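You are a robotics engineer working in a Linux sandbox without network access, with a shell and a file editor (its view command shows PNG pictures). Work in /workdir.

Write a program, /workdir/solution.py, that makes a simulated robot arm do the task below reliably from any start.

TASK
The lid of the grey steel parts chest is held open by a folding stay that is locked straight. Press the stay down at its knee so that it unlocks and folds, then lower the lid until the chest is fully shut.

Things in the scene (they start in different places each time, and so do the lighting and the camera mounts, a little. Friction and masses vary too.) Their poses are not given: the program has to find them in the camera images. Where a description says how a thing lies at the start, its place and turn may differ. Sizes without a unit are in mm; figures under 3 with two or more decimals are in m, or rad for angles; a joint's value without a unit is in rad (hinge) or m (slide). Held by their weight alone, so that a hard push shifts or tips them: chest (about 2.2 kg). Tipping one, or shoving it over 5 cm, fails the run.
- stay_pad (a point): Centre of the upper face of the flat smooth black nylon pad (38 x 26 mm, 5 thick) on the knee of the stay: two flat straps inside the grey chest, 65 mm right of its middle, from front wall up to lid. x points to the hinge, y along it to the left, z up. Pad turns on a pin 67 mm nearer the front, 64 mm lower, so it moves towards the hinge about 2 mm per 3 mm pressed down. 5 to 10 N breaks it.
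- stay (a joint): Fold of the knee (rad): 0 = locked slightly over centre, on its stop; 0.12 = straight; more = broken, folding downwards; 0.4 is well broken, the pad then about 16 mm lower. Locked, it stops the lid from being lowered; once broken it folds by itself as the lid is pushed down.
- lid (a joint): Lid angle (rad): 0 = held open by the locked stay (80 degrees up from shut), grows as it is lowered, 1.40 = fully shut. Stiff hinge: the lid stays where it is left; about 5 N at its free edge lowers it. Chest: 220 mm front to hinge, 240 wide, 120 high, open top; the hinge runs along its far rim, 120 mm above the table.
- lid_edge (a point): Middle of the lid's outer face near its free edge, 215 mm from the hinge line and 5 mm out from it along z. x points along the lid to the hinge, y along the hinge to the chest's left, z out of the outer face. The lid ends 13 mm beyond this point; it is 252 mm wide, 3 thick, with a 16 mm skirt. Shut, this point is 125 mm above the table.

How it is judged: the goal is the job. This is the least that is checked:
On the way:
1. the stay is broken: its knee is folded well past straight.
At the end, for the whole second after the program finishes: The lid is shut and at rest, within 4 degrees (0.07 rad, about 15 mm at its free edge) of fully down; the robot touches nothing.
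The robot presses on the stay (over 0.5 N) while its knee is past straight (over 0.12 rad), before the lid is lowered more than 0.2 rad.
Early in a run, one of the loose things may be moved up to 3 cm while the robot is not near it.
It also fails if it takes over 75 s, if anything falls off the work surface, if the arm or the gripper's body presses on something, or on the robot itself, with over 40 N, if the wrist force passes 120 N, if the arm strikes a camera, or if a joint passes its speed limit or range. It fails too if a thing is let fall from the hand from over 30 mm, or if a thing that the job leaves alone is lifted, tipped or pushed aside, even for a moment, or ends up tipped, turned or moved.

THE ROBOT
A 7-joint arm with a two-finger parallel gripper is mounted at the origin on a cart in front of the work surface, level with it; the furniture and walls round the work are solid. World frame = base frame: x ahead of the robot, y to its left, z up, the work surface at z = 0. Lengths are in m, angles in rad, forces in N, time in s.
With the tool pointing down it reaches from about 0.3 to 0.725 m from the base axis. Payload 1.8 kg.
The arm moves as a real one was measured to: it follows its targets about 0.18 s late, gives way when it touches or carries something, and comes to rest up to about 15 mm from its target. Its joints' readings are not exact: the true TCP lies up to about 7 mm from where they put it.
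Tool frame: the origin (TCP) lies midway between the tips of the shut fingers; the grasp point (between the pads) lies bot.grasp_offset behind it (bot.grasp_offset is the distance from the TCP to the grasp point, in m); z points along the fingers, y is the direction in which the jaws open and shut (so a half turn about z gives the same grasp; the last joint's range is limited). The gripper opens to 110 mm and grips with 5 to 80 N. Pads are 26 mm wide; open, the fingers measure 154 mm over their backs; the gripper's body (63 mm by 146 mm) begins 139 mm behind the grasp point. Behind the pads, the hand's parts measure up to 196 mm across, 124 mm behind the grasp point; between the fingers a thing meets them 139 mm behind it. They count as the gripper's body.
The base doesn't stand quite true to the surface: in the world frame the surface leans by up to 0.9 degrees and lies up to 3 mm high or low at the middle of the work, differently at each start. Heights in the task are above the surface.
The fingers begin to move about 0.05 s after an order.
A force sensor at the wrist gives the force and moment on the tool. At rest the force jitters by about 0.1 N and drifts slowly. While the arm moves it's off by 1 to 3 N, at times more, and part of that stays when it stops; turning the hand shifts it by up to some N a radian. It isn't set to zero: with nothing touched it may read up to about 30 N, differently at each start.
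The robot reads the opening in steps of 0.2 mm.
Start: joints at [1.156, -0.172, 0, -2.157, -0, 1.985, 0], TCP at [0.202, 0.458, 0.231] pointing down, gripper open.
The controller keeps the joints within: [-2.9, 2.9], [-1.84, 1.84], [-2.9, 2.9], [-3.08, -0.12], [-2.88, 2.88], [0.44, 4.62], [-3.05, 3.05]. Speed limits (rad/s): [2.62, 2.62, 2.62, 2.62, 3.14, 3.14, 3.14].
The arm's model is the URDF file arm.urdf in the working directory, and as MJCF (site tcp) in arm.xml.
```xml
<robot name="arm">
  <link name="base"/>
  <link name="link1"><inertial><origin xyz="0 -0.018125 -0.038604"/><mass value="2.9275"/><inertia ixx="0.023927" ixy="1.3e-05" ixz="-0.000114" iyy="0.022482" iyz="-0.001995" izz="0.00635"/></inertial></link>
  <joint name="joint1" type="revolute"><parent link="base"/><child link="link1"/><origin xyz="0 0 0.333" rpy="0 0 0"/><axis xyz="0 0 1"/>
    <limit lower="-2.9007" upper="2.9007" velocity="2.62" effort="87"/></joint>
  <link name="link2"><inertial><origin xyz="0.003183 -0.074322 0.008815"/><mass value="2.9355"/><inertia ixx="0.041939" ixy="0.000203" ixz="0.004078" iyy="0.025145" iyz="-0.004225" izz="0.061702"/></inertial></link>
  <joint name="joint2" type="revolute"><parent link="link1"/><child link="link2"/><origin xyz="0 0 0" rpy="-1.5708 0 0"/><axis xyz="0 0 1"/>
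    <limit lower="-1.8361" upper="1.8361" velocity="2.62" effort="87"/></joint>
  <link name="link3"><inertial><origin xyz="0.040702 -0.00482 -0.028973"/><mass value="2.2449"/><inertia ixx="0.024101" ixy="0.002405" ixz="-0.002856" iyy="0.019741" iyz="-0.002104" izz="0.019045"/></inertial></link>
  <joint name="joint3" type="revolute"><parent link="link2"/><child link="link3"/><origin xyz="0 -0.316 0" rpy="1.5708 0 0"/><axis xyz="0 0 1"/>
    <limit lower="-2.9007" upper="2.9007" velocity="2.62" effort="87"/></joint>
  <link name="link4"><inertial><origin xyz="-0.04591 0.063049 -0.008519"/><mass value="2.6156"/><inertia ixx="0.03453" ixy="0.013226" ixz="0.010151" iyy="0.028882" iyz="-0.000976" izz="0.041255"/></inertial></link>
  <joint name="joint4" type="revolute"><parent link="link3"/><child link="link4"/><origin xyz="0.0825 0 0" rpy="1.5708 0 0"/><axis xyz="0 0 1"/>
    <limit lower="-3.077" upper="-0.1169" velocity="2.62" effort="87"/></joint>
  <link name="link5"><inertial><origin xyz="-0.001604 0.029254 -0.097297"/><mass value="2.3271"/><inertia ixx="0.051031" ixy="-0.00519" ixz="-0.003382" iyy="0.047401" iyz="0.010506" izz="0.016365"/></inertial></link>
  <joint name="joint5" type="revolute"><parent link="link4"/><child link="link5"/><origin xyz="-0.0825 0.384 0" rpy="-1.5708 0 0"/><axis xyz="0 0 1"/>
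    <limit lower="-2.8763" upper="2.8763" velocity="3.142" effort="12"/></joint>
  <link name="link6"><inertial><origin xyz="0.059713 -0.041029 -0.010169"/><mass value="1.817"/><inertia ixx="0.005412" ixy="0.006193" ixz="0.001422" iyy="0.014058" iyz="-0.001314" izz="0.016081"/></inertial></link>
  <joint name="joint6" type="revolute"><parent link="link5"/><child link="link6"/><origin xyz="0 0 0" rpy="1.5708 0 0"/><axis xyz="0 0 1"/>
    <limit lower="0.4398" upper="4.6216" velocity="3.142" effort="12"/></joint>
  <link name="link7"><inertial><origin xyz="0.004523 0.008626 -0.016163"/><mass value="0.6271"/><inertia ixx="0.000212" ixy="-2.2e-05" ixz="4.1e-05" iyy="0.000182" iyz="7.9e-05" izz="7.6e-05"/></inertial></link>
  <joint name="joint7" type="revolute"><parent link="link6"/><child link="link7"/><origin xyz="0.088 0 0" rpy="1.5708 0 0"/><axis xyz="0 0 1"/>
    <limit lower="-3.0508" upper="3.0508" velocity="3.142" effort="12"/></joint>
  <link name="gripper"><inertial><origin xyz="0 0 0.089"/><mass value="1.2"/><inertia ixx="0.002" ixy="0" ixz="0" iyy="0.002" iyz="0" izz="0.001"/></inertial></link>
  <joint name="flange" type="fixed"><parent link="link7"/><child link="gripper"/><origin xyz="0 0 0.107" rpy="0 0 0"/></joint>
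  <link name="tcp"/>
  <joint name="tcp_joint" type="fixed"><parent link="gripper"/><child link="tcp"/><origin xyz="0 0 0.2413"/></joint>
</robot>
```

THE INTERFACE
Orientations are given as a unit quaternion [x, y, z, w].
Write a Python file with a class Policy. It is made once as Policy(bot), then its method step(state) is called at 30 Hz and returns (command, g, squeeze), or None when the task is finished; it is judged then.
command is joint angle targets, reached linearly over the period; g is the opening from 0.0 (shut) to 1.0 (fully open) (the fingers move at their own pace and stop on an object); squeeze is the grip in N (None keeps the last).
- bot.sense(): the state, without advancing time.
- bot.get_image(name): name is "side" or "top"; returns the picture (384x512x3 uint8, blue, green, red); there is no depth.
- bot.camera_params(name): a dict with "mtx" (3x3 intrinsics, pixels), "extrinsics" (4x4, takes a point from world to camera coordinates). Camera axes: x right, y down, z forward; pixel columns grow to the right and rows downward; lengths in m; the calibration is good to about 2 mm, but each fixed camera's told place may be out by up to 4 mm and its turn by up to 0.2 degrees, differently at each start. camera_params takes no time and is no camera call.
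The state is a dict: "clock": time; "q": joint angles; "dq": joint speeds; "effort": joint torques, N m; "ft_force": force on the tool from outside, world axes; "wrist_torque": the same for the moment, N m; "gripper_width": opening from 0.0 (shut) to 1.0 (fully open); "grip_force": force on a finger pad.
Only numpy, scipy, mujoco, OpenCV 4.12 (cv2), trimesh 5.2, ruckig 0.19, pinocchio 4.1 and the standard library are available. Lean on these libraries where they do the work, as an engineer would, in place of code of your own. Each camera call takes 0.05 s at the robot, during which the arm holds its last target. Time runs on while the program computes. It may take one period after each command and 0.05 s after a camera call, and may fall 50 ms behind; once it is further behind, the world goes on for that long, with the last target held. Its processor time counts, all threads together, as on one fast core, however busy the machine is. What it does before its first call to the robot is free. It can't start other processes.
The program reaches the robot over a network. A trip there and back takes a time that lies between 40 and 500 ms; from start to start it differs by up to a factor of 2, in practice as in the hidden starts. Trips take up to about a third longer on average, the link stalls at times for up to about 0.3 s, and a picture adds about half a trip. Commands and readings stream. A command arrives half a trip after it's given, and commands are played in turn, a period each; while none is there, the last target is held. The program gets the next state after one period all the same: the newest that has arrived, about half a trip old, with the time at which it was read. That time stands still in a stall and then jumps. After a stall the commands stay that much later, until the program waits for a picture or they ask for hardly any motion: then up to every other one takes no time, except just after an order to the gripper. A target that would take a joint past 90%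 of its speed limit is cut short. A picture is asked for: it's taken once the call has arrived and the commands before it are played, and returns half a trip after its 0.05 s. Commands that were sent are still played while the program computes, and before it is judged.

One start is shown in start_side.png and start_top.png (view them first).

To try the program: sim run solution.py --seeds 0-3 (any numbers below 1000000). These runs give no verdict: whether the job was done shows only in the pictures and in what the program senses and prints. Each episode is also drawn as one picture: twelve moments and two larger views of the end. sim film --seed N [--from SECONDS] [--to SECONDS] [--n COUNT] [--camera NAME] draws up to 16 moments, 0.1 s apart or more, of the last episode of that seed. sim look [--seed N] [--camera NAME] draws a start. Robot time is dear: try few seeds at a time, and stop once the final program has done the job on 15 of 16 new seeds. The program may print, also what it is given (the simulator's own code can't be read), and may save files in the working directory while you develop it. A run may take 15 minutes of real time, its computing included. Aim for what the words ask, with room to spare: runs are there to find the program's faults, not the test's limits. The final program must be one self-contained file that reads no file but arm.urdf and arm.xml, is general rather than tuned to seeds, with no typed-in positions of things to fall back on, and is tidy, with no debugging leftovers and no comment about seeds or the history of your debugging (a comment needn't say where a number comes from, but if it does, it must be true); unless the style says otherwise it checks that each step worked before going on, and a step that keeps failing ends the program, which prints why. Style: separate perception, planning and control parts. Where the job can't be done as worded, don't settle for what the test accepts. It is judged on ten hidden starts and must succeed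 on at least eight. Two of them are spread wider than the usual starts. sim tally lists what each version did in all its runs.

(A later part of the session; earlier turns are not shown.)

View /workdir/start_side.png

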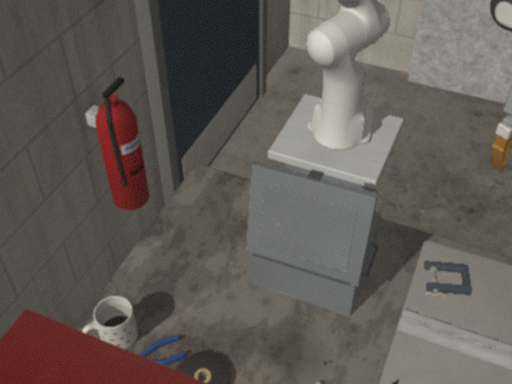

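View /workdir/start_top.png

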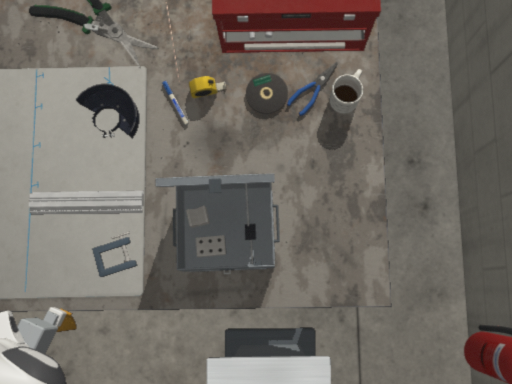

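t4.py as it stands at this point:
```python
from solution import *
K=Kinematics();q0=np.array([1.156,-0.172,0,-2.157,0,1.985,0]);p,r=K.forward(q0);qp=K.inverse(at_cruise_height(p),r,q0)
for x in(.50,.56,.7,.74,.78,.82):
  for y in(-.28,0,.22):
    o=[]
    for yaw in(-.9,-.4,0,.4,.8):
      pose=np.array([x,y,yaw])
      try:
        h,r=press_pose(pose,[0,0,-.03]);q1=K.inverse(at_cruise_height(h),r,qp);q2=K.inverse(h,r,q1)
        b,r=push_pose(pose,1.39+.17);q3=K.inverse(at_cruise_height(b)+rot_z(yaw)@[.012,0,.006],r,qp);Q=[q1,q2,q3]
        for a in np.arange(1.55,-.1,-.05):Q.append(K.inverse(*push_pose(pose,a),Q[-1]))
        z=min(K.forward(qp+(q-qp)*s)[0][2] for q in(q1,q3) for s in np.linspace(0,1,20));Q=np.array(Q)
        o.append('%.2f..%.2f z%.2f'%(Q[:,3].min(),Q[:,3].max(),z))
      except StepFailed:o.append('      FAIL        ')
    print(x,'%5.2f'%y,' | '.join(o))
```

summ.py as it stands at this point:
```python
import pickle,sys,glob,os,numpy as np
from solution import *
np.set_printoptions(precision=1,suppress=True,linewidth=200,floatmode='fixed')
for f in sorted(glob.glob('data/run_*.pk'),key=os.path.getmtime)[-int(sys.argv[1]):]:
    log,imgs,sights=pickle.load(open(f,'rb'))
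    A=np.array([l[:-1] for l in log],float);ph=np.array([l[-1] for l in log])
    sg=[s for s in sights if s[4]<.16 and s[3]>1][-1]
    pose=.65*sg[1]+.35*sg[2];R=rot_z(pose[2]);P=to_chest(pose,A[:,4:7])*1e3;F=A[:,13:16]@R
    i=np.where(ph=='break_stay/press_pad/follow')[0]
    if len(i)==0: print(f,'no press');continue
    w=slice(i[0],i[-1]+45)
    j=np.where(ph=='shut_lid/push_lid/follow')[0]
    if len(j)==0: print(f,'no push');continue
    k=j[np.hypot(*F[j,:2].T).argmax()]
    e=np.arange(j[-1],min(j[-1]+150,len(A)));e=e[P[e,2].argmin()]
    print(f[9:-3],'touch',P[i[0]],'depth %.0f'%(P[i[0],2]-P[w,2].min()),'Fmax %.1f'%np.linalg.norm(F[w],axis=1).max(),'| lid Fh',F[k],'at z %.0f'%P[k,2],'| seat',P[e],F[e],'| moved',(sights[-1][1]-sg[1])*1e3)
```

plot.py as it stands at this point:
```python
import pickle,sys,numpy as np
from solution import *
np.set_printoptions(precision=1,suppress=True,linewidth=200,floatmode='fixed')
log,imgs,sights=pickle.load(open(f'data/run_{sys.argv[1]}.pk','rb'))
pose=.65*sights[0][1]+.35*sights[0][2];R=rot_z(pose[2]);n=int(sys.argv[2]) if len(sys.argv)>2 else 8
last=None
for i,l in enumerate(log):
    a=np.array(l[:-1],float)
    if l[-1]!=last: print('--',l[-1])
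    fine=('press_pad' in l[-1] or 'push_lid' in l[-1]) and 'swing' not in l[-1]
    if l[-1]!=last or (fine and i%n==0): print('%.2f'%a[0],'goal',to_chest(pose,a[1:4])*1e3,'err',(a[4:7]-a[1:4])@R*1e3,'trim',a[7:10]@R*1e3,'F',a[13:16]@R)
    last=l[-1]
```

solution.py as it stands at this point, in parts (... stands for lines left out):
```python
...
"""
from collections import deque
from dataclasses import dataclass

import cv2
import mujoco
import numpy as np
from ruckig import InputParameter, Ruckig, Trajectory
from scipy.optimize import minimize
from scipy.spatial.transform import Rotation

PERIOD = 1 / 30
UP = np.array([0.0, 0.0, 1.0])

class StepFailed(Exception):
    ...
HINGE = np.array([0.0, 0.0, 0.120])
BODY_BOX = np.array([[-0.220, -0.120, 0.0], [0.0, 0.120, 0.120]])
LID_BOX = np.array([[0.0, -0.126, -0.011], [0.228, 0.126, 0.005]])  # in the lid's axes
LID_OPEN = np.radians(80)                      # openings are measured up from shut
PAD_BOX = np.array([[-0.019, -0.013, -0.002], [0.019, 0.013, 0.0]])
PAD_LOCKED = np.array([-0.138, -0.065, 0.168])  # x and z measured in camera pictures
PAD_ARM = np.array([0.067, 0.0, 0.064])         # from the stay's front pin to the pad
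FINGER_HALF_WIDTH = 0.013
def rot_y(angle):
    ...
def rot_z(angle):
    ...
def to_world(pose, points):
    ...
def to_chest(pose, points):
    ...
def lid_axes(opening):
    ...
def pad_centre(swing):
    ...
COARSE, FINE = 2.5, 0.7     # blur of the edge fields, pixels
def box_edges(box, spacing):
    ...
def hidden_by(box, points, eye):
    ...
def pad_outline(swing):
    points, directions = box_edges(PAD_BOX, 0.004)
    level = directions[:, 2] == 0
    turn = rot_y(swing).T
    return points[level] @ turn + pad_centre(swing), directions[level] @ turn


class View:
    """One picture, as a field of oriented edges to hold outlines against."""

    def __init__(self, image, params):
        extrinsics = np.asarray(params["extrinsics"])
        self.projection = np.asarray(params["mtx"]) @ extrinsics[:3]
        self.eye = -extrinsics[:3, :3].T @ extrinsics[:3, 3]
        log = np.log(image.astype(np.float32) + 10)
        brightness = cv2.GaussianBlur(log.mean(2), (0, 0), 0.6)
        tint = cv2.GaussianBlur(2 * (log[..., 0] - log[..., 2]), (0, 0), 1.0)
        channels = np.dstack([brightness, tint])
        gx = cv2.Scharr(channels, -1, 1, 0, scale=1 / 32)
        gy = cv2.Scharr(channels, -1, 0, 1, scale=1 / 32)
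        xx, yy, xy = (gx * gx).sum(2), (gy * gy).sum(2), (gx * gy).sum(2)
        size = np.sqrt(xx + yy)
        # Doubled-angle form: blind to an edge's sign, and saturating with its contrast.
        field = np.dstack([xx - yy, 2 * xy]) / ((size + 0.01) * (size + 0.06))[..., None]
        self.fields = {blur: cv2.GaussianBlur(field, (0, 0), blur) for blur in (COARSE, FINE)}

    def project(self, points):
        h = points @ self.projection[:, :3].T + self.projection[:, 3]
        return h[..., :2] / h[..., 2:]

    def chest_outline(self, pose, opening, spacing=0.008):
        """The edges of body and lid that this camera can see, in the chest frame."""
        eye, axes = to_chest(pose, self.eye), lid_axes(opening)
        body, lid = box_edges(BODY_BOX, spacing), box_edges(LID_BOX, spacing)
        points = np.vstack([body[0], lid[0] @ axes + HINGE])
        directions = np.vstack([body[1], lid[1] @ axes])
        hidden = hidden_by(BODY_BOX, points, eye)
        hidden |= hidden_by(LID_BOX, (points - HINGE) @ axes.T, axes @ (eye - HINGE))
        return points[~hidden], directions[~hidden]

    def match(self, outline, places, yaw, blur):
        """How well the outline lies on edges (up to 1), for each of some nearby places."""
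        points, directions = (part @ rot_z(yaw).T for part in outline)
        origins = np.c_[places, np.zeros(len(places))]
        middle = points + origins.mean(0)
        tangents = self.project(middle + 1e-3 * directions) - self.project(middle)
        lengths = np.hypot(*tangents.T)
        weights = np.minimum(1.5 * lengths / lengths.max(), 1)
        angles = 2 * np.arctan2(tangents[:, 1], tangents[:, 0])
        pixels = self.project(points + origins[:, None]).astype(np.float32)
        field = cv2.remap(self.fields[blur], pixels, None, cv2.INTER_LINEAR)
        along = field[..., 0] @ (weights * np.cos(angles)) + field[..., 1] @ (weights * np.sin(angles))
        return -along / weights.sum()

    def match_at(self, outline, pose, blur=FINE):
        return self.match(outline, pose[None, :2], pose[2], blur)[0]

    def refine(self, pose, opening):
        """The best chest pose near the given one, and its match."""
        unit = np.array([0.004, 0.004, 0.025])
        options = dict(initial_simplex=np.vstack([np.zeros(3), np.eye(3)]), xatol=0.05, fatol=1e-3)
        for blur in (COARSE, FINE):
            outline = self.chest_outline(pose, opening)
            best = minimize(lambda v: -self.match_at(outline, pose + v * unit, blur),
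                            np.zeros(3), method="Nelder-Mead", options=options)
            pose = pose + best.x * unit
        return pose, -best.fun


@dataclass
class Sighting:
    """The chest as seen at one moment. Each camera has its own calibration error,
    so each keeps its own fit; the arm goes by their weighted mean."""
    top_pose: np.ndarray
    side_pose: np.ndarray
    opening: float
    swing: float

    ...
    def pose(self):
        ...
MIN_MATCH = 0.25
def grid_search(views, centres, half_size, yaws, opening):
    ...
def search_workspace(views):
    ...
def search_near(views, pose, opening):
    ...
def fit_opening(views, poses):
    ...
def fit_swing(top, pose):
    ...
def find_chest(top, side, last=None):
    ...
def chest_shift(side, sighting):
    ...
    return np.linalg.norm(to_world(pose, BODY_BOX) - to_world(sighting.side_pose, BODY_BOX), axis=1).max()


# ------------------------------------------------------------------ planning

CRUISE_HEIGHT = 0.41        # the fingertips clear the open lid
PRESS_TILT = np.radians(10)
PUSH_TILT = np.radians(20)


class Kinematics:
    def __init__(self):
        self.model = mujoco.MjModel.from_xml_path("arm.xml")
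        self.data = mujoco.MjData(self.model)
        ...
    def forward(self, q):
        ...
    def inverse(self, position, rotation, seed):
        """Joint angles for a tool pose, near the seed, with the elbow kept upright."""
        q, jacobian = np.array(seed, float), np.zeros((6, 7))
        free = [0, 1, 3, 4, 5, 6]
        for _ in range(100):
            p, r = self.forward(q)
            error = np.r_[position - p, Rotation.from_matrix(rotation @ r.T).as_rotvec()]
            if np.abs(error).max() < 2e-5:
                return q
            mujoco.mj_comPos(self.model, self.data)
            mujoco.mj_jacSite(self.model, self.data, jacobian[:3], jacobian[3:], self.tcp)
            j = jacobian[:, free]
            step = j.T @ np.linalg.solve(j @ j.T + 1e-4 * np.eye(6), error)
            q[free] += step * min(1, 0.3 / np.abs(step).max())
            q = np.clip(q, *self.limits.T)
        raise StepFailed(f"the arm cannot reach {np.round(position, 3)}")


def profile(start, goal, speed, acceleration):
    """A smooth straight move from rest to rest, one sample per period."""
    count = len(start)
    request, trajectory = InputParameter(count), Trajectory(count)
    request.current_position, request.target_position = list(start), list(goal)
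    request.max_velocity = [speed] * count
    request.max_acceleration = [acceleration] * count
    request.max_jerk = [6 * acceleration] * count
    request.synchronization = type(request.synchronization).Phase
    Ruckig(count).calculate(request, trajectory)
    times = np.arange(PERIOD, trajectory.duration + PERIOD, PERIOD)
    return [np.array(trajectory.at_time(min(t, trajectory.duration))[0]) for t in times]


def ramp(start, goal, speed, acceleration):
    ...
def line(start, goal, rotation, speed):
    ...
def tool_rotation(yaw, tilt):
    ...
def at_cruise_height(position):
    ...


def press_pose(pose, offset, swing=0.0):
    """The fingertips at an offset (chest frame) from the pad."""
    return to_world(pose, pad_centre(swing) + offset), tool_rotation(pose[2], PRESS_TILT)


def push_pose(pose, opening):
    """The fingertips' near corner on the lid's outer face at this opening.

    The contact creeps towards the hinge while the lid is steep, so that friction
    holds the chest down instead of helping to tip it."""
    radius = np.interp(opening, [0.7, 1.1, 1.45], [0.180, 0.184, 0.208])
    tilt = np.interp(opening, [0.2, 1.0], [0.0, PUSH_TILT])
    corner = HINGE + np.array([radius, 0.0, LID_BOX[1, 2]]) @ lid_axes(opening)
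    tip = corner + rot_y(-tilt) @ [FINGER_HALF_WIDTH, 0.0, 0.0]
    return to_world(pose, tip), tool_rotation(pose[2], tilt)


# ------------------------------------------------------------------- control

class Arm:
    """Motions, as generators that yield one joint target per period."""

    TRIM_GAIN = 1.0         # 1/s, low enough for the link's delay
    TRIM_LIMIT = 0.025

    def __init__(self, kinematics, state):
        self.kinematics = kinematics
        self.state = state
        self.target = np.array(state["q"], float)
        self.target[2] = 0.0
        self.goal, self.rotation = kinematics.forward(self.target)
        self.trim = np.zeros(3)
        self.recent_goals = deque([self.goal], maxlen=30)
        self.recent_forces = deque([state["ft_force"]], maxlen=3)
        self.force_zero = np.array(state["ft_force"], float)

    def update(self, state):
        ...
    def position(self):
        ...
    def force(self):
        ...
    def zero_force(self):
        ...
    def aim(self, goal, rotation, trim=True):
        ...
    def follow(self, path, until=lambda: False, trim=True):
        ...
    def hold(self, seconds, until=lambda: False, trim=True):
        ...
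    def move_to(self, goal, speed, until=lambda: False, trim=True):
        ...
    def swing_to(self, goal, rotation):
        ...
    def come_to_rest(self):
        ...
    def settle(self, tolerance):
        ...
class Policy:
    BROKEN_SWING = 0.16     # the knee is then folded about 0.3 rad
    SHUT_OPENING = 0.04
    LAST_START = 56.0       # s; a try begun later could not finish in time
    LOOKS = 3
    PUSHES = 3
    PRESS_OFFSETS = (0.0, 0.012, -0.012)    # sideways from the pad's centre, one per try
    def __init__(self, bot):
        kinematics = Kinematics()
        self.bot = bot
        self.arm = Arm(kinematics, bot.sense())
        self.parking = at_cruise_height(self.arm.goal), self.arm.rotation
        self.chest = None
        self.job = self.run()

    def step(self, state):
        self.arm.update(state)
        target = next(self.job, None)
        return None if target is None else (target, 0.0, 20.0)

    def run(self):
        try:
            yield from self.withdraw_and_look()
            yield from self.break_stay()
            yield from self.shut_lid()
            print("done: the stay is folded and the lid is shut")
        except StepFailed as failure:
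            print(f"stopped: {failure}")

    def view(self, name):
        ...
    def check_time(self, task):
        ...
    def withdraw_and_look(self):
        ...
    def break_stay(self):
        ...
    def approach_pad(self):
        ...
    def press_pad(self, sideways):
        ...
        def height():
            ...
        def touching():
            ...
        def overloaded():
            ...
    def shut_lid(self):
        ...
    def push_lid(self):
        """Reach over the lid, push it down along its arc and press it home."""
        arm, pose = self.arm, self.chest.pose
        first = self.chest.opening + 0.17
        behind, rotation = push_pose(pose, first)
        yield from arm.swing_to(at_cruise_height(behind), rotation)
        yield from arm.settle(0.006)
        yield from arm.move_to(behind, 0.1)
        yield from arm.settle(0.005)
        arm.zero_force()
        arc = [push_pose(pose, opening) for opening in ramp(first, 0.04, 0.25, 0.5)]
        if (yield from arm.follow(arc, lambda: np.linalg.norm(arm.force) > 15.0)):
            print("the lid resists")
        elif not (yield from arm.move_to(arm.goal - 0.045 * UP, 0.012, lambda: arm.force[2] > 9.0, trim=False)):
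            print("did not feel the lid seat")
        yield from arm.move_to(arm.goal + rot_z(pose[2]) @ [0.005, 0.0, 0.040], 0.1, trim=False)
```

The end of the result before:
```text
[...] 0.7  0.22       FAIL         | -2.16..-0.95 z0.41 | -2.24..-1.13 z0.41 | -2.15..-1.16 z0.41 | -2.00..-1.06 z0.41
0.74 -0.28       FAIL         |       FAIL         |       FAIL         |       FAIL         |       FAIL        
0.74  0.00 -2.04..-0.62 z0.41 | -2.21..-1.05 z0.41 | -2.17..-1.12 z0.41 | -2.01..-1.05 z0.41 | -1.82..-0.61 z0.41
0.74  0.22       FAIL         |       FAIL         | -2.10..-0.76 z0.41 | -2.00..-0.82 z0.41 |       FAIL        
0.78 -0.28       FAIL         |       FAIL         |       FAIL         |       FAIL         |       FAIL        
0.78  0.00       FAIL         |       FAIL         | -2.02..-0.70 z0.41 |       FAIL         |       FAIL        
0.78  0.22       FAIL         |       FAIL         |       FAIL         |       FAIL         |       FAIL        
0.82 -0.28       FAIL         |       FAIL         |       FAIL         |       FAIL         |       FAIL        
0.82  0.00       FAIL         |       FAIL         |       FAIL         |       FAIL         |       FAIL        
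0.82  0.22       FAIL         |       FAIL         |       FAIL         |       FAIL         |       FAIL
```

```bash
cd /workdir; python3 - <<'E'
s=open('solution.py').read()
def rep(a,b):
    global s
    assert s.count(a)==1,a
    s=s.replace(a,b)
rep("PUSH_TILT = np.radians(20)","PUSH_TILTS = np.radians([20, 28, 36])   # leaning further reaches further")
rep("def push_pose(pose, opening):","def push_pose(pose, opening, first_tilt):")
rep("[0.0, PUSH_TILT])","[0.0, first_tilt])")
rep('''    return to_world(pose, tip), tool_rotation(pose[2], tilt)
''','''    return to_world(pose, tip), tool_rotation(pose[2], tilt)


def plan_push(kinematics, seed, pose, opening):
    """Tool poses from clear behind the lid to nearly shut, with the least tilt that reaches."""
    for tilt in PUSH_TILTS:
        first = opening + 0.10 + 0.2 * tilt
        behind, rotation = push_pose(pose, first, tilt)
        try:
            kinematics.inverse(at_cruise_height(behind) + rot_z(pose[2]) @ [0.025, 0.0, 0.010], rotation, seed)
        except StepFailed:
            continue
        return [push_pose(pose, angle, tilt) for angle in ramp(first, 0.04, 0.25, 0.5)]
    raise StepFailed("the arm cannot reach behind the lid")
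''')
rep('''        first = self.chest.opening + 0.17
        behind, rotation = push_pose(pose, first)
''','''        arc = plan_push(arm.kinematics, arm.target, pose, self.chest.opening)
        behind, rotation = arc[0]
''')
rep('''        arc = [push_pose(pose, opening) for opening in ramp(first, 0.04, 0.25, 0.5)]
''','')
rep('''    opening: float
    swing: float
''','''    opening: float
    swing: float        # of the pad; meaningless once the lid hides it
''')
rep("        self.chest = None\n","        self.chest = None\n        self.jaws = 0.0\n")
rep("(target, 0.0, 20.0)","(target, self.jaws, 20.0)")
rep('''            print("done''','''            self.jaws = 0.5
            yield from self.arm.hold(0.5, trim=False)
            print("done''')
rep("from ruckig import InputParameter, Ruckig, Trajectory","from ruckig import InputParameter, Ruckig, Synchronization, Trajectory")
rep("type(request.synchronization).Phase","Synchronization.Phase")
rep("        self.target[2] = 0.0\n","")
rep('''"""Joint angles for a tool pose, near the seed, with the elbow kept upright."""''','''"""Joint angles for a tool pose, near the seed; joint 3 stays as it is."""''')
open('solution.py','w').write(s)
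E
cat > t4.py <<'E'
from solution import *
K=Kinematics();q0=np.array([1.156,-0.172,0,-2.157,0,1.985,0]);p,r=K.forward(q0);qp=K.inverse(at_cruise_height(p),r,q0)
for x in(.7,.74,.78,.82):
  for y in(-.28,0,.22):
    o=[]
    for yaw in(-.9,-.4,0,.4,.8):
      pose=np.array([x,y,yaw])
      try:
        h,r=press_pose(pose,[0,0,-.03]);q1=K.inverse(at_cruise_height(h),r,qp);q2=K.inverse(h,r,q1)
        arc=plan_push(K,qp,pose,1.38);b,r=arc[0];q3=K.inverse(at_cruise_height(b),r,qp);Q=[q1,q2,q3]
        for a in arc:Q.append(K.inverse(*a,Q[-1]))
        Q=np.array(Q);o.append('%.2f t%.0f v%.1f'%(Q[:,3].max(),np.degrees(np.arccos(-r[2,2])),np.abs(np.diff(Q[3:],axis=0)).max()*30))
      except StepFailed:o.append('     FAIL     ')
    print(x,'%5.2f'%y,' | '.join(o))
E
python3 t4.py; cat solution.py dbg_tail.py > dbg.py; sim run dbg.py --seeds 100-107 | grep -v drawn; python3 summ.py 8
```

```text
0.7 -0.28 -1.02 t20 v0.3 | -1.15 t20 v0.3 | -1.08 t20 v0.3 |      FAIL      |      FAIL     
0.7  0.00 -1.17 t20 v0.2 | -1.40 t20 v0.2 | -1.46 t20 v0.2 | -1.40 t20 v0.2 | -1.07 t20 v0.2
0.7  0.22 -0.97 t36 v0.2 | -1.06 t20 v0.2 | -1.24 t20 v0.3 | -1.28 t20 v0.3 | -1.18 t20 v0.3
0.74 -0.28 -1.08 t28 v0.3 | -1.26 t28 v0.3 | -1.06 t28 v0.3 |      FAIL      |      FAIL     
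0.74  0.00 -1.13 t28 v0.2 | -1.18 t20 v0.3 | -1.25 t20 v0.3 | -1.18 t20 v0.3 | -0.61 t20 v0.2
0.74  0.22      FAIL      | -1.10 t28 v0.2 | -1.33 t28 v0.3 | -1.37 t28 v0.3 | -0.99 t28 v0.2
0.78 -0.28 -1.11 t36 v0.3 | -1.16 t36 v0.3 | -0.66 t36 v0.3 |      FAIL      |      FAIL     
0.78  0.00 -1.08 t36 v0.2 | -1.24 t28 v0.3 | -1.33 t28 v0.3 | -1.09 t28 v0.3 |      FAIL     
0.78  0.22      FAIL      | -1.12 t36 v0.3 | -1.08 t28 v0.3 | -1.12 t28 v0.3 |      FAIL     
0.82 -0.28      FAIL      | -0.85 t36 v0.3 |      FAIL      |      FAIL      |      FAIL     
0.82  0.00      FAIL      | -1.26 t36 v0.3 | -1.06 t28 v0.3 | -0.65 t36 v0.3 |      FAIL     
0.82  0.22      FAIL      |      FAIL      | -1.08 t36 v0.3 | -0.82 t36 v0.3 |      FAIL     
seed 100: ran (40.76 s, 2.17 s of it while the program computed)
  peaks (forces smoothed over 0.04 s; joint_speed as a share of its limit): {'wrist_N': 12.46, 'joint_speed': 0.46}
  printed:
    t=1.2 [ 0.6279 -0.0233 -0.8196] [ 0.6333 -0.0191 -0.8197] open 80.0 swing 0.01
    shift 0.2
    t=17.6 [ 0.6277 -0.0229 -0.8181] [ 0.6332 -0.0187 -0.8208] open 79.0 swing 0.27
    t=37.6 [ 0.63   -0.0226 -0.8173] [ 0.6321 -0.0194 -0.8175] open 0.0 swing 0.25
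    done: the stay is folded and the lid is shut
    log 627_-23
seed 101: ran (41.88 s, 2.08 s of it while the program computed)
  peaks (forces smoothed over 0.04 s; joint_speed as a share of its limit): {'wrist_N': 12.74, 'joint_speed': 0.47}
  printed:
    t=1.2 [ 0.6906 -0.0305  0.1001] [ 0.6938 -0.0339  0.0934] open 80.0 swing 0.03
    shift 0.5
    t=18.7 [ 0.6918 -0.0302  0.1017] [ 0.6944 -0.0341  0.0929] open 78.0 swing 0.30
    t=38.9 [ 0.6936 -0.0305  0.1073] [ 0.6963 -0.034   0.0999] open 0.0 swing 0.75
    done: the stay is folded and the lid is shut
    log 690_-30
seed 102: ran (39.98 s, 1.93 s of it while the program computed)
  peaks (forces smoothed over 0.04 s; joint_speed as a share of its limit): {'wrist_N': 12.86, 'joint_speed': 0.46}
  printed:
    t=1.2 [ 0.5644 -0.0366 -0.0763] [ 0.5598 -0.0431 -0.0698] open 80.0 swing 0.01
    shift 0.1
    t=18.6 [ 0.565  -0.0369 -0.0777] [ 0.5604 -0.0434 -0.0716] open 78.0 swing 0.27
    t=36.9 [ 0.5653 -0.0339 -0.0707] [ 0.5595 -0.0426 -0.0638] open 0.0 swing 0.79
    done: the stay is folded and the lid is shut
    log 564_-36
seed 103: ran (49.98 s, 2.79 s of it while the program computed)
  peaks (forces smoothed over 0.04 s; joint_speed as a share of its limit): {'wrist_N': 13.1, 'joint_speed': 0.46}
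  printed:
    t=1.1 [ 0.6279 -0.0936  0.2461] [ 0.6251 -0.0987  0.2445] open 80.0 swing 0.01
    shift 1.5
    t=19.9 [ 0.6281 -0.0939  0.2451] [ 0.6248 -0.0984  0.2509] open 80.0 swing 0.19
    did not feel the lid seat
    stopped: the cameras do not show the chest clearly
    log 627_-93
seed 104: ran (42.29 s, 2.05 s of it while the program computed)
  peaks (forces smoothed over 0.04 s; joint_speed as a share of its limit): {'wrist_N': 13.37, 'joint_speed': 0.46}
  printed:
    t=1.2 [ 0.6358 -0.0386 -0.6134] [ 0.6351 -0.0377 -0.6151] open 80.0 swing -0.03
    shift 0.5
    t=18.1 [ 0.6362 -0.0388 -0.612 ] [ 0.6351 -0.0378 -0.6165] open 78.0 swing 0.24
    t=38.9 [ 0.6359 -0.0374 -0.6053] [ 0.6345 -0.0366 -0.6091] open 1.0 swing 0.79
    done: the stay is folded and the lid is shut
    log 635_-38
seed 105: ran (39.73 s, 2.11 s of it while the program computed)
  peaks (forces smoothed over 0.04 s; joint_speed as a share of its limit): {'wrist_N': 13.69, 'joint_speed': 0.46}
  printed:
    t=1.2 [ 0.719   0.0475 -0.0517] [ 0.7159  0.04   -0.0543] open 80.0 swing -0.02
    shift 0.3
    t=17.0 [ 0.7175  0.0472 -0.0531] [ 0.7151  0.0398 -0.0557] open 79.0 swing 0.35
    t=36.7 [ 0.7203  0.0492 -0.0488] [ 0.7142  0.0402 -0.0452] open 0.0 swing -0.01
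    done: the stay is folded and the lid is shut
    log 719_47
seed 106: ran (43.73 s, 2.08 s of it while the program computed)
  peaks (forces smoothed over 0.04 s; joint_speed as a share of its limit): {'wrist_N': 13.5, 'joint_speed': 0.46}
  printed:
    t=1.2 [ 0.6456 -0.1386  0.249 ] [ 0.6504 -0.1349  0.2632] open 80.0 swing 0.05
    shift 0.9
    t=19.6 [ 0.6471 -0.1374  0.252 ] [ 0.6518 -0.1347  0.2619] open 78.0 swing 0.27
    t=40.6 [ 0.6484 -0.1373  0.2584] [ 0.6528 -0.1338  0.2692] open 0.0 swing 0.79
    done: the stay is folded and the lid is shut
    log 645_-138
seed 107: ran (41.24 s, 2.14 s of it while the program computed)
  peaks (forces smoothed over 0.04 s; joint_speed as a share of its limit): {'wrist_N': 11.91, 'joint_speed': 0.46}
  printed:
    t=1.2 [ 0.5943 -0.0186  0.2567] [ 0.5976 -0.016   0.262 ] open 80.0 swing -0.01
    shift 0.4
    t=19.2 [ 0.5938 -0.0192  0.2547] [ 0.5972 -0.0163  0.2622] open 79.0 swing 0.27
    t=38.0 [ 0.5946 -0.0184  0.2584] [ 0.5976 -0.0159  0.2644] open 0.0 swing 0.19
    done: the stay is folded and the lid is shut
    log 594_-18
8 run
564_-36 touch [-137.2  -65.4  170.0] depth 19 Fmax 5.9 | lid Fh [5.7 0.2 1.4] at z 326 | seat [-166.5    0.0  124.7] [-3.3  0.3 12.3] | moved [1.0 2.7 5.7]
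690_-30 touch [-137.6  -65.1  171.2] depth 18 Fmax 6.5 | lid Fh [5.7 0.3 2.4] at z 325 | seat [-166.7    1.1  124.5] [-2.8  1.6 12.4] | moved [ 3.1 -0.0  7.2]
627_-23 touch [-137.4  -64.7  172.6] depth 18 Fmax 6.2 | lid Fh [ 6.1 -0.0  4.8] at z 327 | seat [-165.2   -1.4  126.4] [ 0.0 -4.4 11.9] | moved [2.1 0.8 2.2]
627_-93 touch [-137.4  -65.0  169.1] depth 22 Fmax 6.3 | lid Fh [8.6 0.2 9.6] at z 316 | seat [-163.2   -1.2   98.7] [7.6 0.8 4.1] | moved [ 0.1 -0.3 -1.0]
635_-38 touch [-137.4  -64.9  172.4] depth 18 Fmax 6.3 | lid Fh [ 5.9 -0.5  2.9] at z 329 | seat [-166.9   -1.7  127.1] [-0.9 -3.9 12.5] | moved [0.1 1.2 8.0]
719_47 touch [-137.6  -65.0  175.5] depth 18 Fmax 6.5 | lid Fh [ 5.3 -0.1  3.2] at z 328 | seat [-168.9   -2.0  129.4] [-2.0 -1.9 12.6] | moved [1.2 1.7 2.9]
645_-138 touch [-137.5  -65.1  170.2] depth 17 Fmax 6.4 | lid Fh [6.0 0.5 3.7] at z 325 | seat [-165.9    2.1  124.5] [-1.7  3.5 12.9] | moved [2.9 1.3 9.4]
594_-18 touch [-137.4  -65.0  172.9] depth 18 Fmax 6.1 | lid Fh [6.1 0.6 2.6] at z 327 | seat [-165.6    1.0  127.0] [-1.5  2.8 11.8] | moved [0.2 0.2 1.7]
```

```bash
cd /workdir; python3 plot.py 627_-93 6 | sed -n '8,125p'; sim film --seed 103 --from 9 --to 33 --n 16; ls -t pics | head -12; cp pics/film_*_103.png pics/f103.png; cp $(ls -t pics/part*103*|head -1) pics/p103.png
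```

View /workdir/pics/f103.png

View /workdir/pics/p103.png

```text
6.94 goal [-138.0  -65.0  228.0] err [ 2.0 -5.4 42.9] trim [0.0 0.0 0.0] F [ 0.0 -0.4 -0.6]
7.55 goal [-138.0  -65.0  226.6] err [-2.7 -2.5  2.3] trim [0.0 0.0 0.0] F [-0.2 -0.3  0.0]
7.76 goal [-138.0  -65.0  211.6] err [-2.6 -2.6 17.3] trim [0.0 0.0 0.0] F [-0.1 -0.3 -0.1]
7.95 goal [-138.0  -65.0  197.2] err [-2.6 -2.6 31.7] trim [0.0 0.0 0.0] F [-0.1 -0.1 -0.1]
-- break_stay/press_pad/settle/come_to_rest/hold/follow
8.12 goal [-138.0  -65.0  196.0] err [-2.4 -2.7 30.7] trim [0.0 0.0 0.0] F [-0.6 -0.6  0.6]
8.16 goal [-138.0  -65.0  196.0] err [-2.4 -2.6 29.2] trim [0.0 0.0 0.0] F [-0.7 -0.5  0.7]
8.34 goal [-138.0  -65.0  196.0] err [-3.2 -2.0 15.0] trim [0.0 0.0 0.0] F [-1.0 -0.5  0.1]
8.54 goal [-138.0  -65.0  196.0] err [-3.9 -1.8  2.5] trim [0.0 0.0 0.0] F [-0.2  0.0 -0.5]
-- break_stay/press_pad/settle/hold/follow
8.62 goal [-138.0  -65.0  196.0] err [-3.8 -1.9  1.5] trim [ 0.1  0.1 -0.0] F [-0.5 -0.1 -0.5]
8.76 goal [-138.0  -65.0  196.0] err [-3.5 -2.1  1.6] trim [ 0.6  0.3 -0.1] F [-0.6 -0.2 -0.2]
8.95 goal [-138.0  -65.0  196.0] err [-3.4 -2.2  1.7] trim [ 1.3  0.8 -0.2] F [-0.3 -0.3 -0.0]
9.15 goal [-138.0  -65.0  196.0] err [-3.3 -2.1  1.7] trim [ 2.0  1.2 -0.5] F [-0.4 -0.3  0.0]
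9.35 goal [-138.0  -65.0  196.0] err [-3.0 -1.8  1.7] trim [ 2.6  1.6 -0.9] F [-0.4 -0.2 -0.1]
9.56 goal [-138.0  -65.0  196.0] err [-2.5 -1.5  1.8] trim [ 3.1  1.9 -1.2] F [-0.4 -0.1 -0.4]
9.75 goal [-138.0  -65.0  196.0] err [-2.2 -1.2  1.8] trim [ 3.6  2.2 -1.6] F [-0.4 -0.1 -0.2]
9.95 goal [-138.0  -65.0  196.0] err [-1.8 -0.9  1.9] trim [ 4.0  2.4 -1.9] F [-0.6 -0.1  0.0]
10.15 goal [-138.0  -65.0  196.0] err [-1.5 -0.7  1.9] trim [ 4.3  2.5 -2.3] F [-0.5 -0.3  0.0]
10.35 goal [-138.0  -65.0  196.0] err [-1.2 -0.6  2.0] trim [ 4.6  2.7 -2.7] F [-0.5 -0.2  0.0]
10.56 goal [-138.0  -65.0  196.0] err [-1.0 -0.4  2.0] trim [ 4.8  2.8 -3.1] F [-0.5 -0.2  0.1]
-- break_stay/press_pad/move_to/follow
10.72 goal [-138.0  -65.0  196.0] err [-0.8 -0.4  1.8] trim [ 5.0  2.8 -3.4] F [0.0 0.0 0.0]
10.76 goal [-138.0  -65.0  195.8] err [-0.8 -0.4  1.9] trim [ 5.0  2.8 -3.5] F [ 0.1  0.1 -0.1]
10.96 goal [-138.0  -65.0  193.0] err [-0.5 -0.3  4.3] trim [ 5.1  2.9 -3.8] F [ 0.1 -0.0 -0.0]
11.14 goal [-138.0  -65.0  190.0] err [-0.3 -0.3  6.9] trim [ 5.2  3.0 -4.0] F [ 0.2 -0.1 -0.2]
11.36 goal [-138.0  -65.0  187.0] err [ 0.2 -0.4  8.7] trim [ 5.2  3.0 -4.0] F [0.1 0.1 0.4]
11.55 goal [-138.0  -65.0  184.0] err [ 0.4 -0.3  8.6] trim [ 5.1  3.1 -4.0] F [0.4 0.0 0.1]
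11.76 goal [-138.0  -65.0  181.0] err [ 0.6 -0.3  7.9] trim [ 5.0  3.2 -4.0] F [0.2 0.0 0.1]
11.95 goal [-138.0  -65.0  178.0] err [ 0.6 -0.2  8.0] trim [ 4.9  3.2 -4.0] F [ 0.3 -0.3 -0.1]
12.16 goal [-138.0  -65.0  175.0] err [ 0.5 -0.1  8.0] trim [ 4.8  3.2 -4.0] F [ 0.4 -0.2 -0.1]
12.35 goal [-138.0  -65.0  172.0] err [ 0.4 -0.0  8.2] trim [ 4.7  3.2 -4.1] F [0.1 0.0 0.2]
12.55 goal [-138.0  -65.0  169.0] err [0.4 0.1 8.1] trim [ 4.6  3.2 -4.1] F [0.5 0.2 0.1]
12.75 goal [-138.0  -65.0  166.0] err [0.3 0.1 8.1] trim [ 4.5  3.2 -4.1] F [ 0.3 -0.0 -0.1]
12.95 goal [-138.0  -65.0  163.0] err [0.2 0.1 8.1] trim [ 4.5  3.2 -4.1] F [ 0.2 -0.0  0.3]
13.16 goal [-138.0  -65.0  160.0] err [ 0.5 -0.0  9.1] trim [ 4.4  3.2 -4.1] F [-0.1  0.5  1.9]
-- break_stay/press_pad/follow
13.19 goal [-131.9  -65.0  162.1] err [-5.5 -0.0  7.0] trim [ 4.4  3.2 -4.2] F [-0.3  0.5  2.4]
13.36 goal [-131.1  -65.0  161.0] err [-6.0 -0.1  7.7] trim [ 4.3  3.2 -4.1] F [-0.2  0.6  3.1]
13.56 goal [-129.0  -65.0  158.1] err [-7.6 -0.1  9.9] trim [ 4.0  3.2 -4.2] F [-0.6  0.6  4.1]
13.74 goal [-126.9  -65.0  155.0] err [-7.3  2.5 11.8] trim [ 3.5  3.0 -4.3] F [-0.1  0.8  1.9]
13.96 goal [-125.0  -65.0  151.8] err [-6.8  5.4  9.1] trim [ 3.7  2.2 -4.6] F [-0.2  1.8  1.4]
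14.16 goal [-123.2  -65.0  148.6] err [-7.0  6.8  9.7] trim [ 3.8  1.0 -4.5] F [-0.2  2.1  2.3]
14.32 goal [-121.6  -65.0  145.5] err [-7.6  7.6 11.3] trim [ 4.0 -0.5 -4.4] F [-0.5  3.2  3.3]
-- break_stay/press_pad/hold/follow
14.55 goal [-121.3  -65.0  144.8] err [-5.7  8.3  9.2] trim [ 4.1 -2.1 -4.3] F [0.0 3.0 3.3]
14.76 goal [-121.3  -65.0  144.8] err [-3.1  8.3  6.3] trim [ 4.1 -3.8 -4.3] F [1.0 3.4 3.4]
14.95 goal [-121.3  -65.0  144.8] err [-0.9  8.3  3.6] trim [ 4.0 -5.4 -4.3] F [1.3 3.4 3.3]
15.16 goal [-121.3  -65.0  144.8] err [-0.5  8.3  3.2] trim [ 3.9 -7.1 -4.4] F [0.7 3.7 4.0]
15.35 goal [-121.3  -65.0  144.8] err [-0.5  8.3  3.2] trim [ 3.8 -8.7 -4.8] F [0.6 3.6 3.8]
-- break_stay/press_pad/move_to/follow
15.55 goal [-121.3  -65.0  144.8] err [-0.3  8.2  3.0] trim [  3.9 -10.1  -5.3] F [0.3 4.0 4.0]
15.74 goal [-124.5  -65.0  151.3] err [ 3.3  8.1 -3.8] trim [  3.9 -10.1  -5.3] F [0.7 4.3 4.1]
15.96 goal [-133.2  -65.0  168.7] err [ 12.4   8.1 -21.8] trim [  3.9 -10.1  -5.3] F [0.5 4.6 4.0]
16.16 goal [-140.4  -65.0  183.1] err [ 19.9   7.9 -36.4] trim [  3.9 -10.1  -5.3] F [0.2 5.5 3.8]
-- break_stay/withdraw_and_look/move_to/follow
16.35 goal [-141.3  -65.0  184.8] err [ 20.1   6.9 -36.1] trim [  3.9 -10.1  -5.3] F [1.8 5.4 0.9]
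-- break_stay/withdraw_and_look/swing_to
17.86 goal [-141.3  -65.0  410.0] err [  8.5  -2.9 -55.2] trim [  3.9 -10.1  -5.3] F [-0.4 -0.1 -0.0]
-- shut_lid/push_lid/swing_to
19.86 goal [-278.0  640.1  410.0] err [ 135.3 -129.8   -7.7] trim [0.0 0.0 0.0] F [1.9 0.6 0.3]
-- shut_lid/push_lid/settle/come_to_rest/hold/follow
23.21 goal [ 16.2  -0.1 410.0] err [  8.8 108.3  -8.7] trim [0.0 0.0 0.0] F [ 1.4 -0.6 -0.9]
23.30 goal [ 16.2  -0.1 410.0] err [ 3.2 59.3 -8.0] trim [0.0 0.0 0.0] F [-0.2 -2.8 -0.4]
23.51 goal [ 16.2  -0.1 410.0] err [-10.2  -0.7  -5.5] trim [0.0 0.0 0.0] F [-0.6 -2.7  0.1]
23.70 goal [ 16.2  -0.1 410.0] err [-10.4  -4.5  -4.7] trim [0.0 0.0 0.0] F [-0.1 -0.6 -0.1]
-- shut_lid/push_lid/settle/hold/follow
23.90 goal [ 16.2  -0.1 410.0] err [-7.8  1.0 -4.5] trim [ 0.3 -0.0  0.2] F [-0.0  0.2 -0.1]
24.10 goal [ 16.2  -0.1 410.0] err [-7.7  1.1 -4.5] trim [ 1.8 -0.3  1.1] F [ 0.0  0.1 -0.1]
24.31 goal [ 16.2  -0.1 410.0] err [-7.8  1.0 -4.5] trim [ 3.4 -0.5  2.0] F [-0.0  0.1 -0.2]
24.50 goal [ 16.2  -0.1 410.0] err [-7.7  1.1 -4.3] trim [ 4.9 -0.7  2.8] F [-0.1  0.2 -0.2]
24.70 goal [ 16.2  -0.1 410.0] err [-7.0  0.7 -2.8] trim [ 6.4 -0.9  3.5] F [ 0.2  0.0 -0.2]
-- shut_lid/push_lid/move_to/follow
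24.90 goal [ 16.2  -0.1 410.0] err [-5.6  0.1 -1.5] trim [ 7.6 -0.9  3.9] F [0.1 0.2 0.1]
25.11 goal [ 16.2  -0.1 402.7] err [-3.5 -0.5  6.5] trim [ 8.5 -0.9  4.0] F [0.2 0.2 0.0]
25.30 goal [ 16.2  -0.1 383.3] err [-1.7 -1.0 26.4] trim [ 9.0 -0.7  4.0] F [0.3 0.1 0.1]
25.50 goal [ 16.2  -0.1 363.3] err [-0.7 -1.1 45.6] trim [ 9.2 -0.5  4.0] F [ 0.1 -0.1  0.2]
25.71 goal [ 16.2  -0.1 343.5] err [ 2.4 -2.3 57.7] trim [ 9.0 -0.2  3.9] F [ 0.3 -0.1  0.7]
25.85 goal [ 16.2  -0.1 332.7] err [ 5.4 -3.6 55.5] trim [8.1 0.5 3.9] F [0.7 0.1 0.9]
-- shut_lid/push_lid/settle/come_to_rest/hold/follow
26.04 goal [ 16.2  -0.1 332.5] err [ 7.3 -4.2 34.8] trim [7.4 0.9 3.9] F [0.6 0.6 0.3]
26.11 goal [ 16.2  -0.1 332.5] err [ 7.4 -4.2 27.9] trim [7.4 0.9 3.9] F [-0.1  0.4  0.1]
26.31 goal [ 16.2  -0.1 332.5] err [ 7.2 -4.1 10.1] trim [7.4 0.9 3.9] F [ 0.8  0.1 -0.3]
26.50 goal [ 16.2  -0.1 332.5] err [ 6.7 -3.9  2.8] trim [7.4 0.9 3.9] F [ 0.4  0.2 -0.5]
-- shut_lid/push_lid/settle/hold/follow
26.54 goal [ 16.2  -0.1 332.5] err [ 6.8 -3.9  2.6] trim [7.2 1.0 3.9] F [ 0.3  0.1 -0.4]
26.70 goal [ 16.2  -0.1 332.5] err [ 7.1 -4.1  2.7] trim [6.0 1.7 4.0] F [ 0.4  0.1 -0.0]
26.91 goal [ 16.2  -0.1 332.5] err [ 7.1 -4.2  2.7] trim [4.6 2.5 3.8] F [ 0.3 -0.1 -0.2]
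27.10 goal [ 16.2  -0.1 332.5] err [ 7.2 -4.1  2.8] trim [3.2 3.3 3.2] F [ 0.2  0.1 -0.2]
27.31 goal [ 16.2  -0.1 332.5] err [ 7.0 -3.9  2.8] trim [1.7 4.1 2.6] F [ 0.3 -0.3 -0.1]
27.50 goal [ 16.2  -0.1 332.5] err [ 5.9 -3.3  2.5] trim [0.5 4.9 2.1] F [ 0.3  0.1 -0.1]
27.71 goal [ 16.2  -0.1 332.5] err [ 4.4 -2.4  2.0] trim [-0.5  5.4  1.7] F [ 0.0  0.1 -0.4]
-- shut_lid/push_lid/follow
27.77 goal [ 16.2  -0.1 332.5] err [ 3.9 -2.2  1.9] trim [-0.8  5.6  1.5] F [0.0 0.0 0.0]
27.91 goal [ 15.7  -0.1 332.5] err [ 3.4 -1.7  1.5] trim [-1.2  5.8  1.3] F [0.0 0.1 0.3]
28.11 goal [ 11.9  -0.1 332.5] err [ 6.0 -0.9  0.9] trim [-1.7  6.1  1.1] F [0.1 0.1 0.3]
28.31 goal [  3.9  -0.1 332.3] err [12.9 -0.5  0.7] trim [-1.9  6.2  1.0] F [ 0.2 -0.1  0.6]
28.49 goal [ -6.3  -0.1 331.7] err [21.8  0.3  0.9] trim [-1.9  6.2  0.9] F [0.4 0.0 0.3]
28.71 goal [-16.2  -0.1 327.6] err [27.5  2.3  4.7] trim [-2.0  6.0  0.9] F [0.5 0.2 0.3]
28.89 goal [-25.6  -0.1 322.6] err [29.8  3.4  9.6] trim [-1.9  5.3  1.0] F [0.6 0.1 0.5]
29.11 goal [-34.6  -0.1 317.2] err [27.5  2.9 14.0] trim [-1.8  4.7  1.0] F [0.3 0.2 0.3]
29.30 goal [-43.1  -0.2 311.3] err [28.5  2.6 17.1] trim [-1.8  4.2  1.0] F [1.7 0.2 1.3]
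29.50 goal [-51.1  -0.2 305.1] err [36.4  2.6 23.4] trim [-1.8  3.7  1.0] F [5.2 0.5 2.6]
29.69 goal [-58.7  -0.2 298.6] err [43.9  2.7 30.1] trim [-1.9  3.2  0.9] F [8.0 0.8 3.9]
29.91 goal [-65.8  -0.2 291.8] err [46.7  2.0 36.9] trim [-3.2  2.7 -0.1] F [7.8 0.8 6.6]
30.09 goal [-73.6  -0.2 286.8] err [48.9  1.0 41.5] trim [-5.2  2.4 -2.1] F [7.9 1.0 7.9]
30.30 goal [-81.3  -0.2 281.9] err [50.0 -0.6 42.7] trim [-7.7  2.4 -4.8] F [8.3 0.6 8.7]
30.50 goal [-88.7  -0.2 276.4] err [49.4 -2.3 41.0] trim [-10.3   2.8  -7.6] F [8.5 0.3 9.3]
30.71 goal [-95.8  -0.2 270.5] err [45.3 -3.5 38.3] trim [-12.5   3.4 -10.0] F [8.6 0.2 8.5]
30.91 goal [-102.6   -0.2  264.3] err [40.1 -3.6 35.2] trim [-13.8   4.2 -12.0] F [ 8.4 -0.5  8.4]
31.10 goal [-109.0   -0.3  257.7] err [37.1 -1.9 32.1] trim [-14.5   4.7 -13.1] F [ 7.4 -0.3  8.2]
31.31 goal [-115.2   -0.3  250.9] err [36.1  0.4 29.2] trim [-15.1   4.8 -13.3] F [ 8.2 -0.3  7.6]
31.50 goal [-120.9   -0.3  243.7] err [36.0  1.7 27.8] trim [-16.0   4.6 -12.8] F [8.0 0.1 7.4]
31.70 goal [-126.7   -0.3  236.6] err [35.3  2.6 26.9] trim [-17.1   4.1 -11.7] F [ 8.3 -0.4  7.8]
31.90 goal [-132.2   -0.3  229.2] err [33.3  3.5 26.9] trim [-18.3   3.5 -10.5] F [ 7.6 -0.3  6.7]
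32.11 goal [-137.3   -0.3  221.5] err [29.9  4.2 26.8] trim [-19.5   2.7  -9.4] F [ 8.0 -0.1  6.5]
32.31 goal [-142.0   -0.3  213.6] err [26.1  4.5 27.5] trim [-20.4   1.8  -8.5] F [7.2 0.5 5.9]
32.50 goal [-146.4   -0.3  205.5] err [23.8  4.4 30.7] trim [-21.1   1.0  -8.0] F [8.1 0.6 6.8]
picture: /workdir/pics/part_1_103.png
part_1_103.png
film_25_107.png
film_25_106.png
film_25_105.png
film_25_104.png
film_25_103.png
film_25_102.png
film_25_101.png
film_25_100.png
z.png
part_0_2.png
film_17_4.png
```

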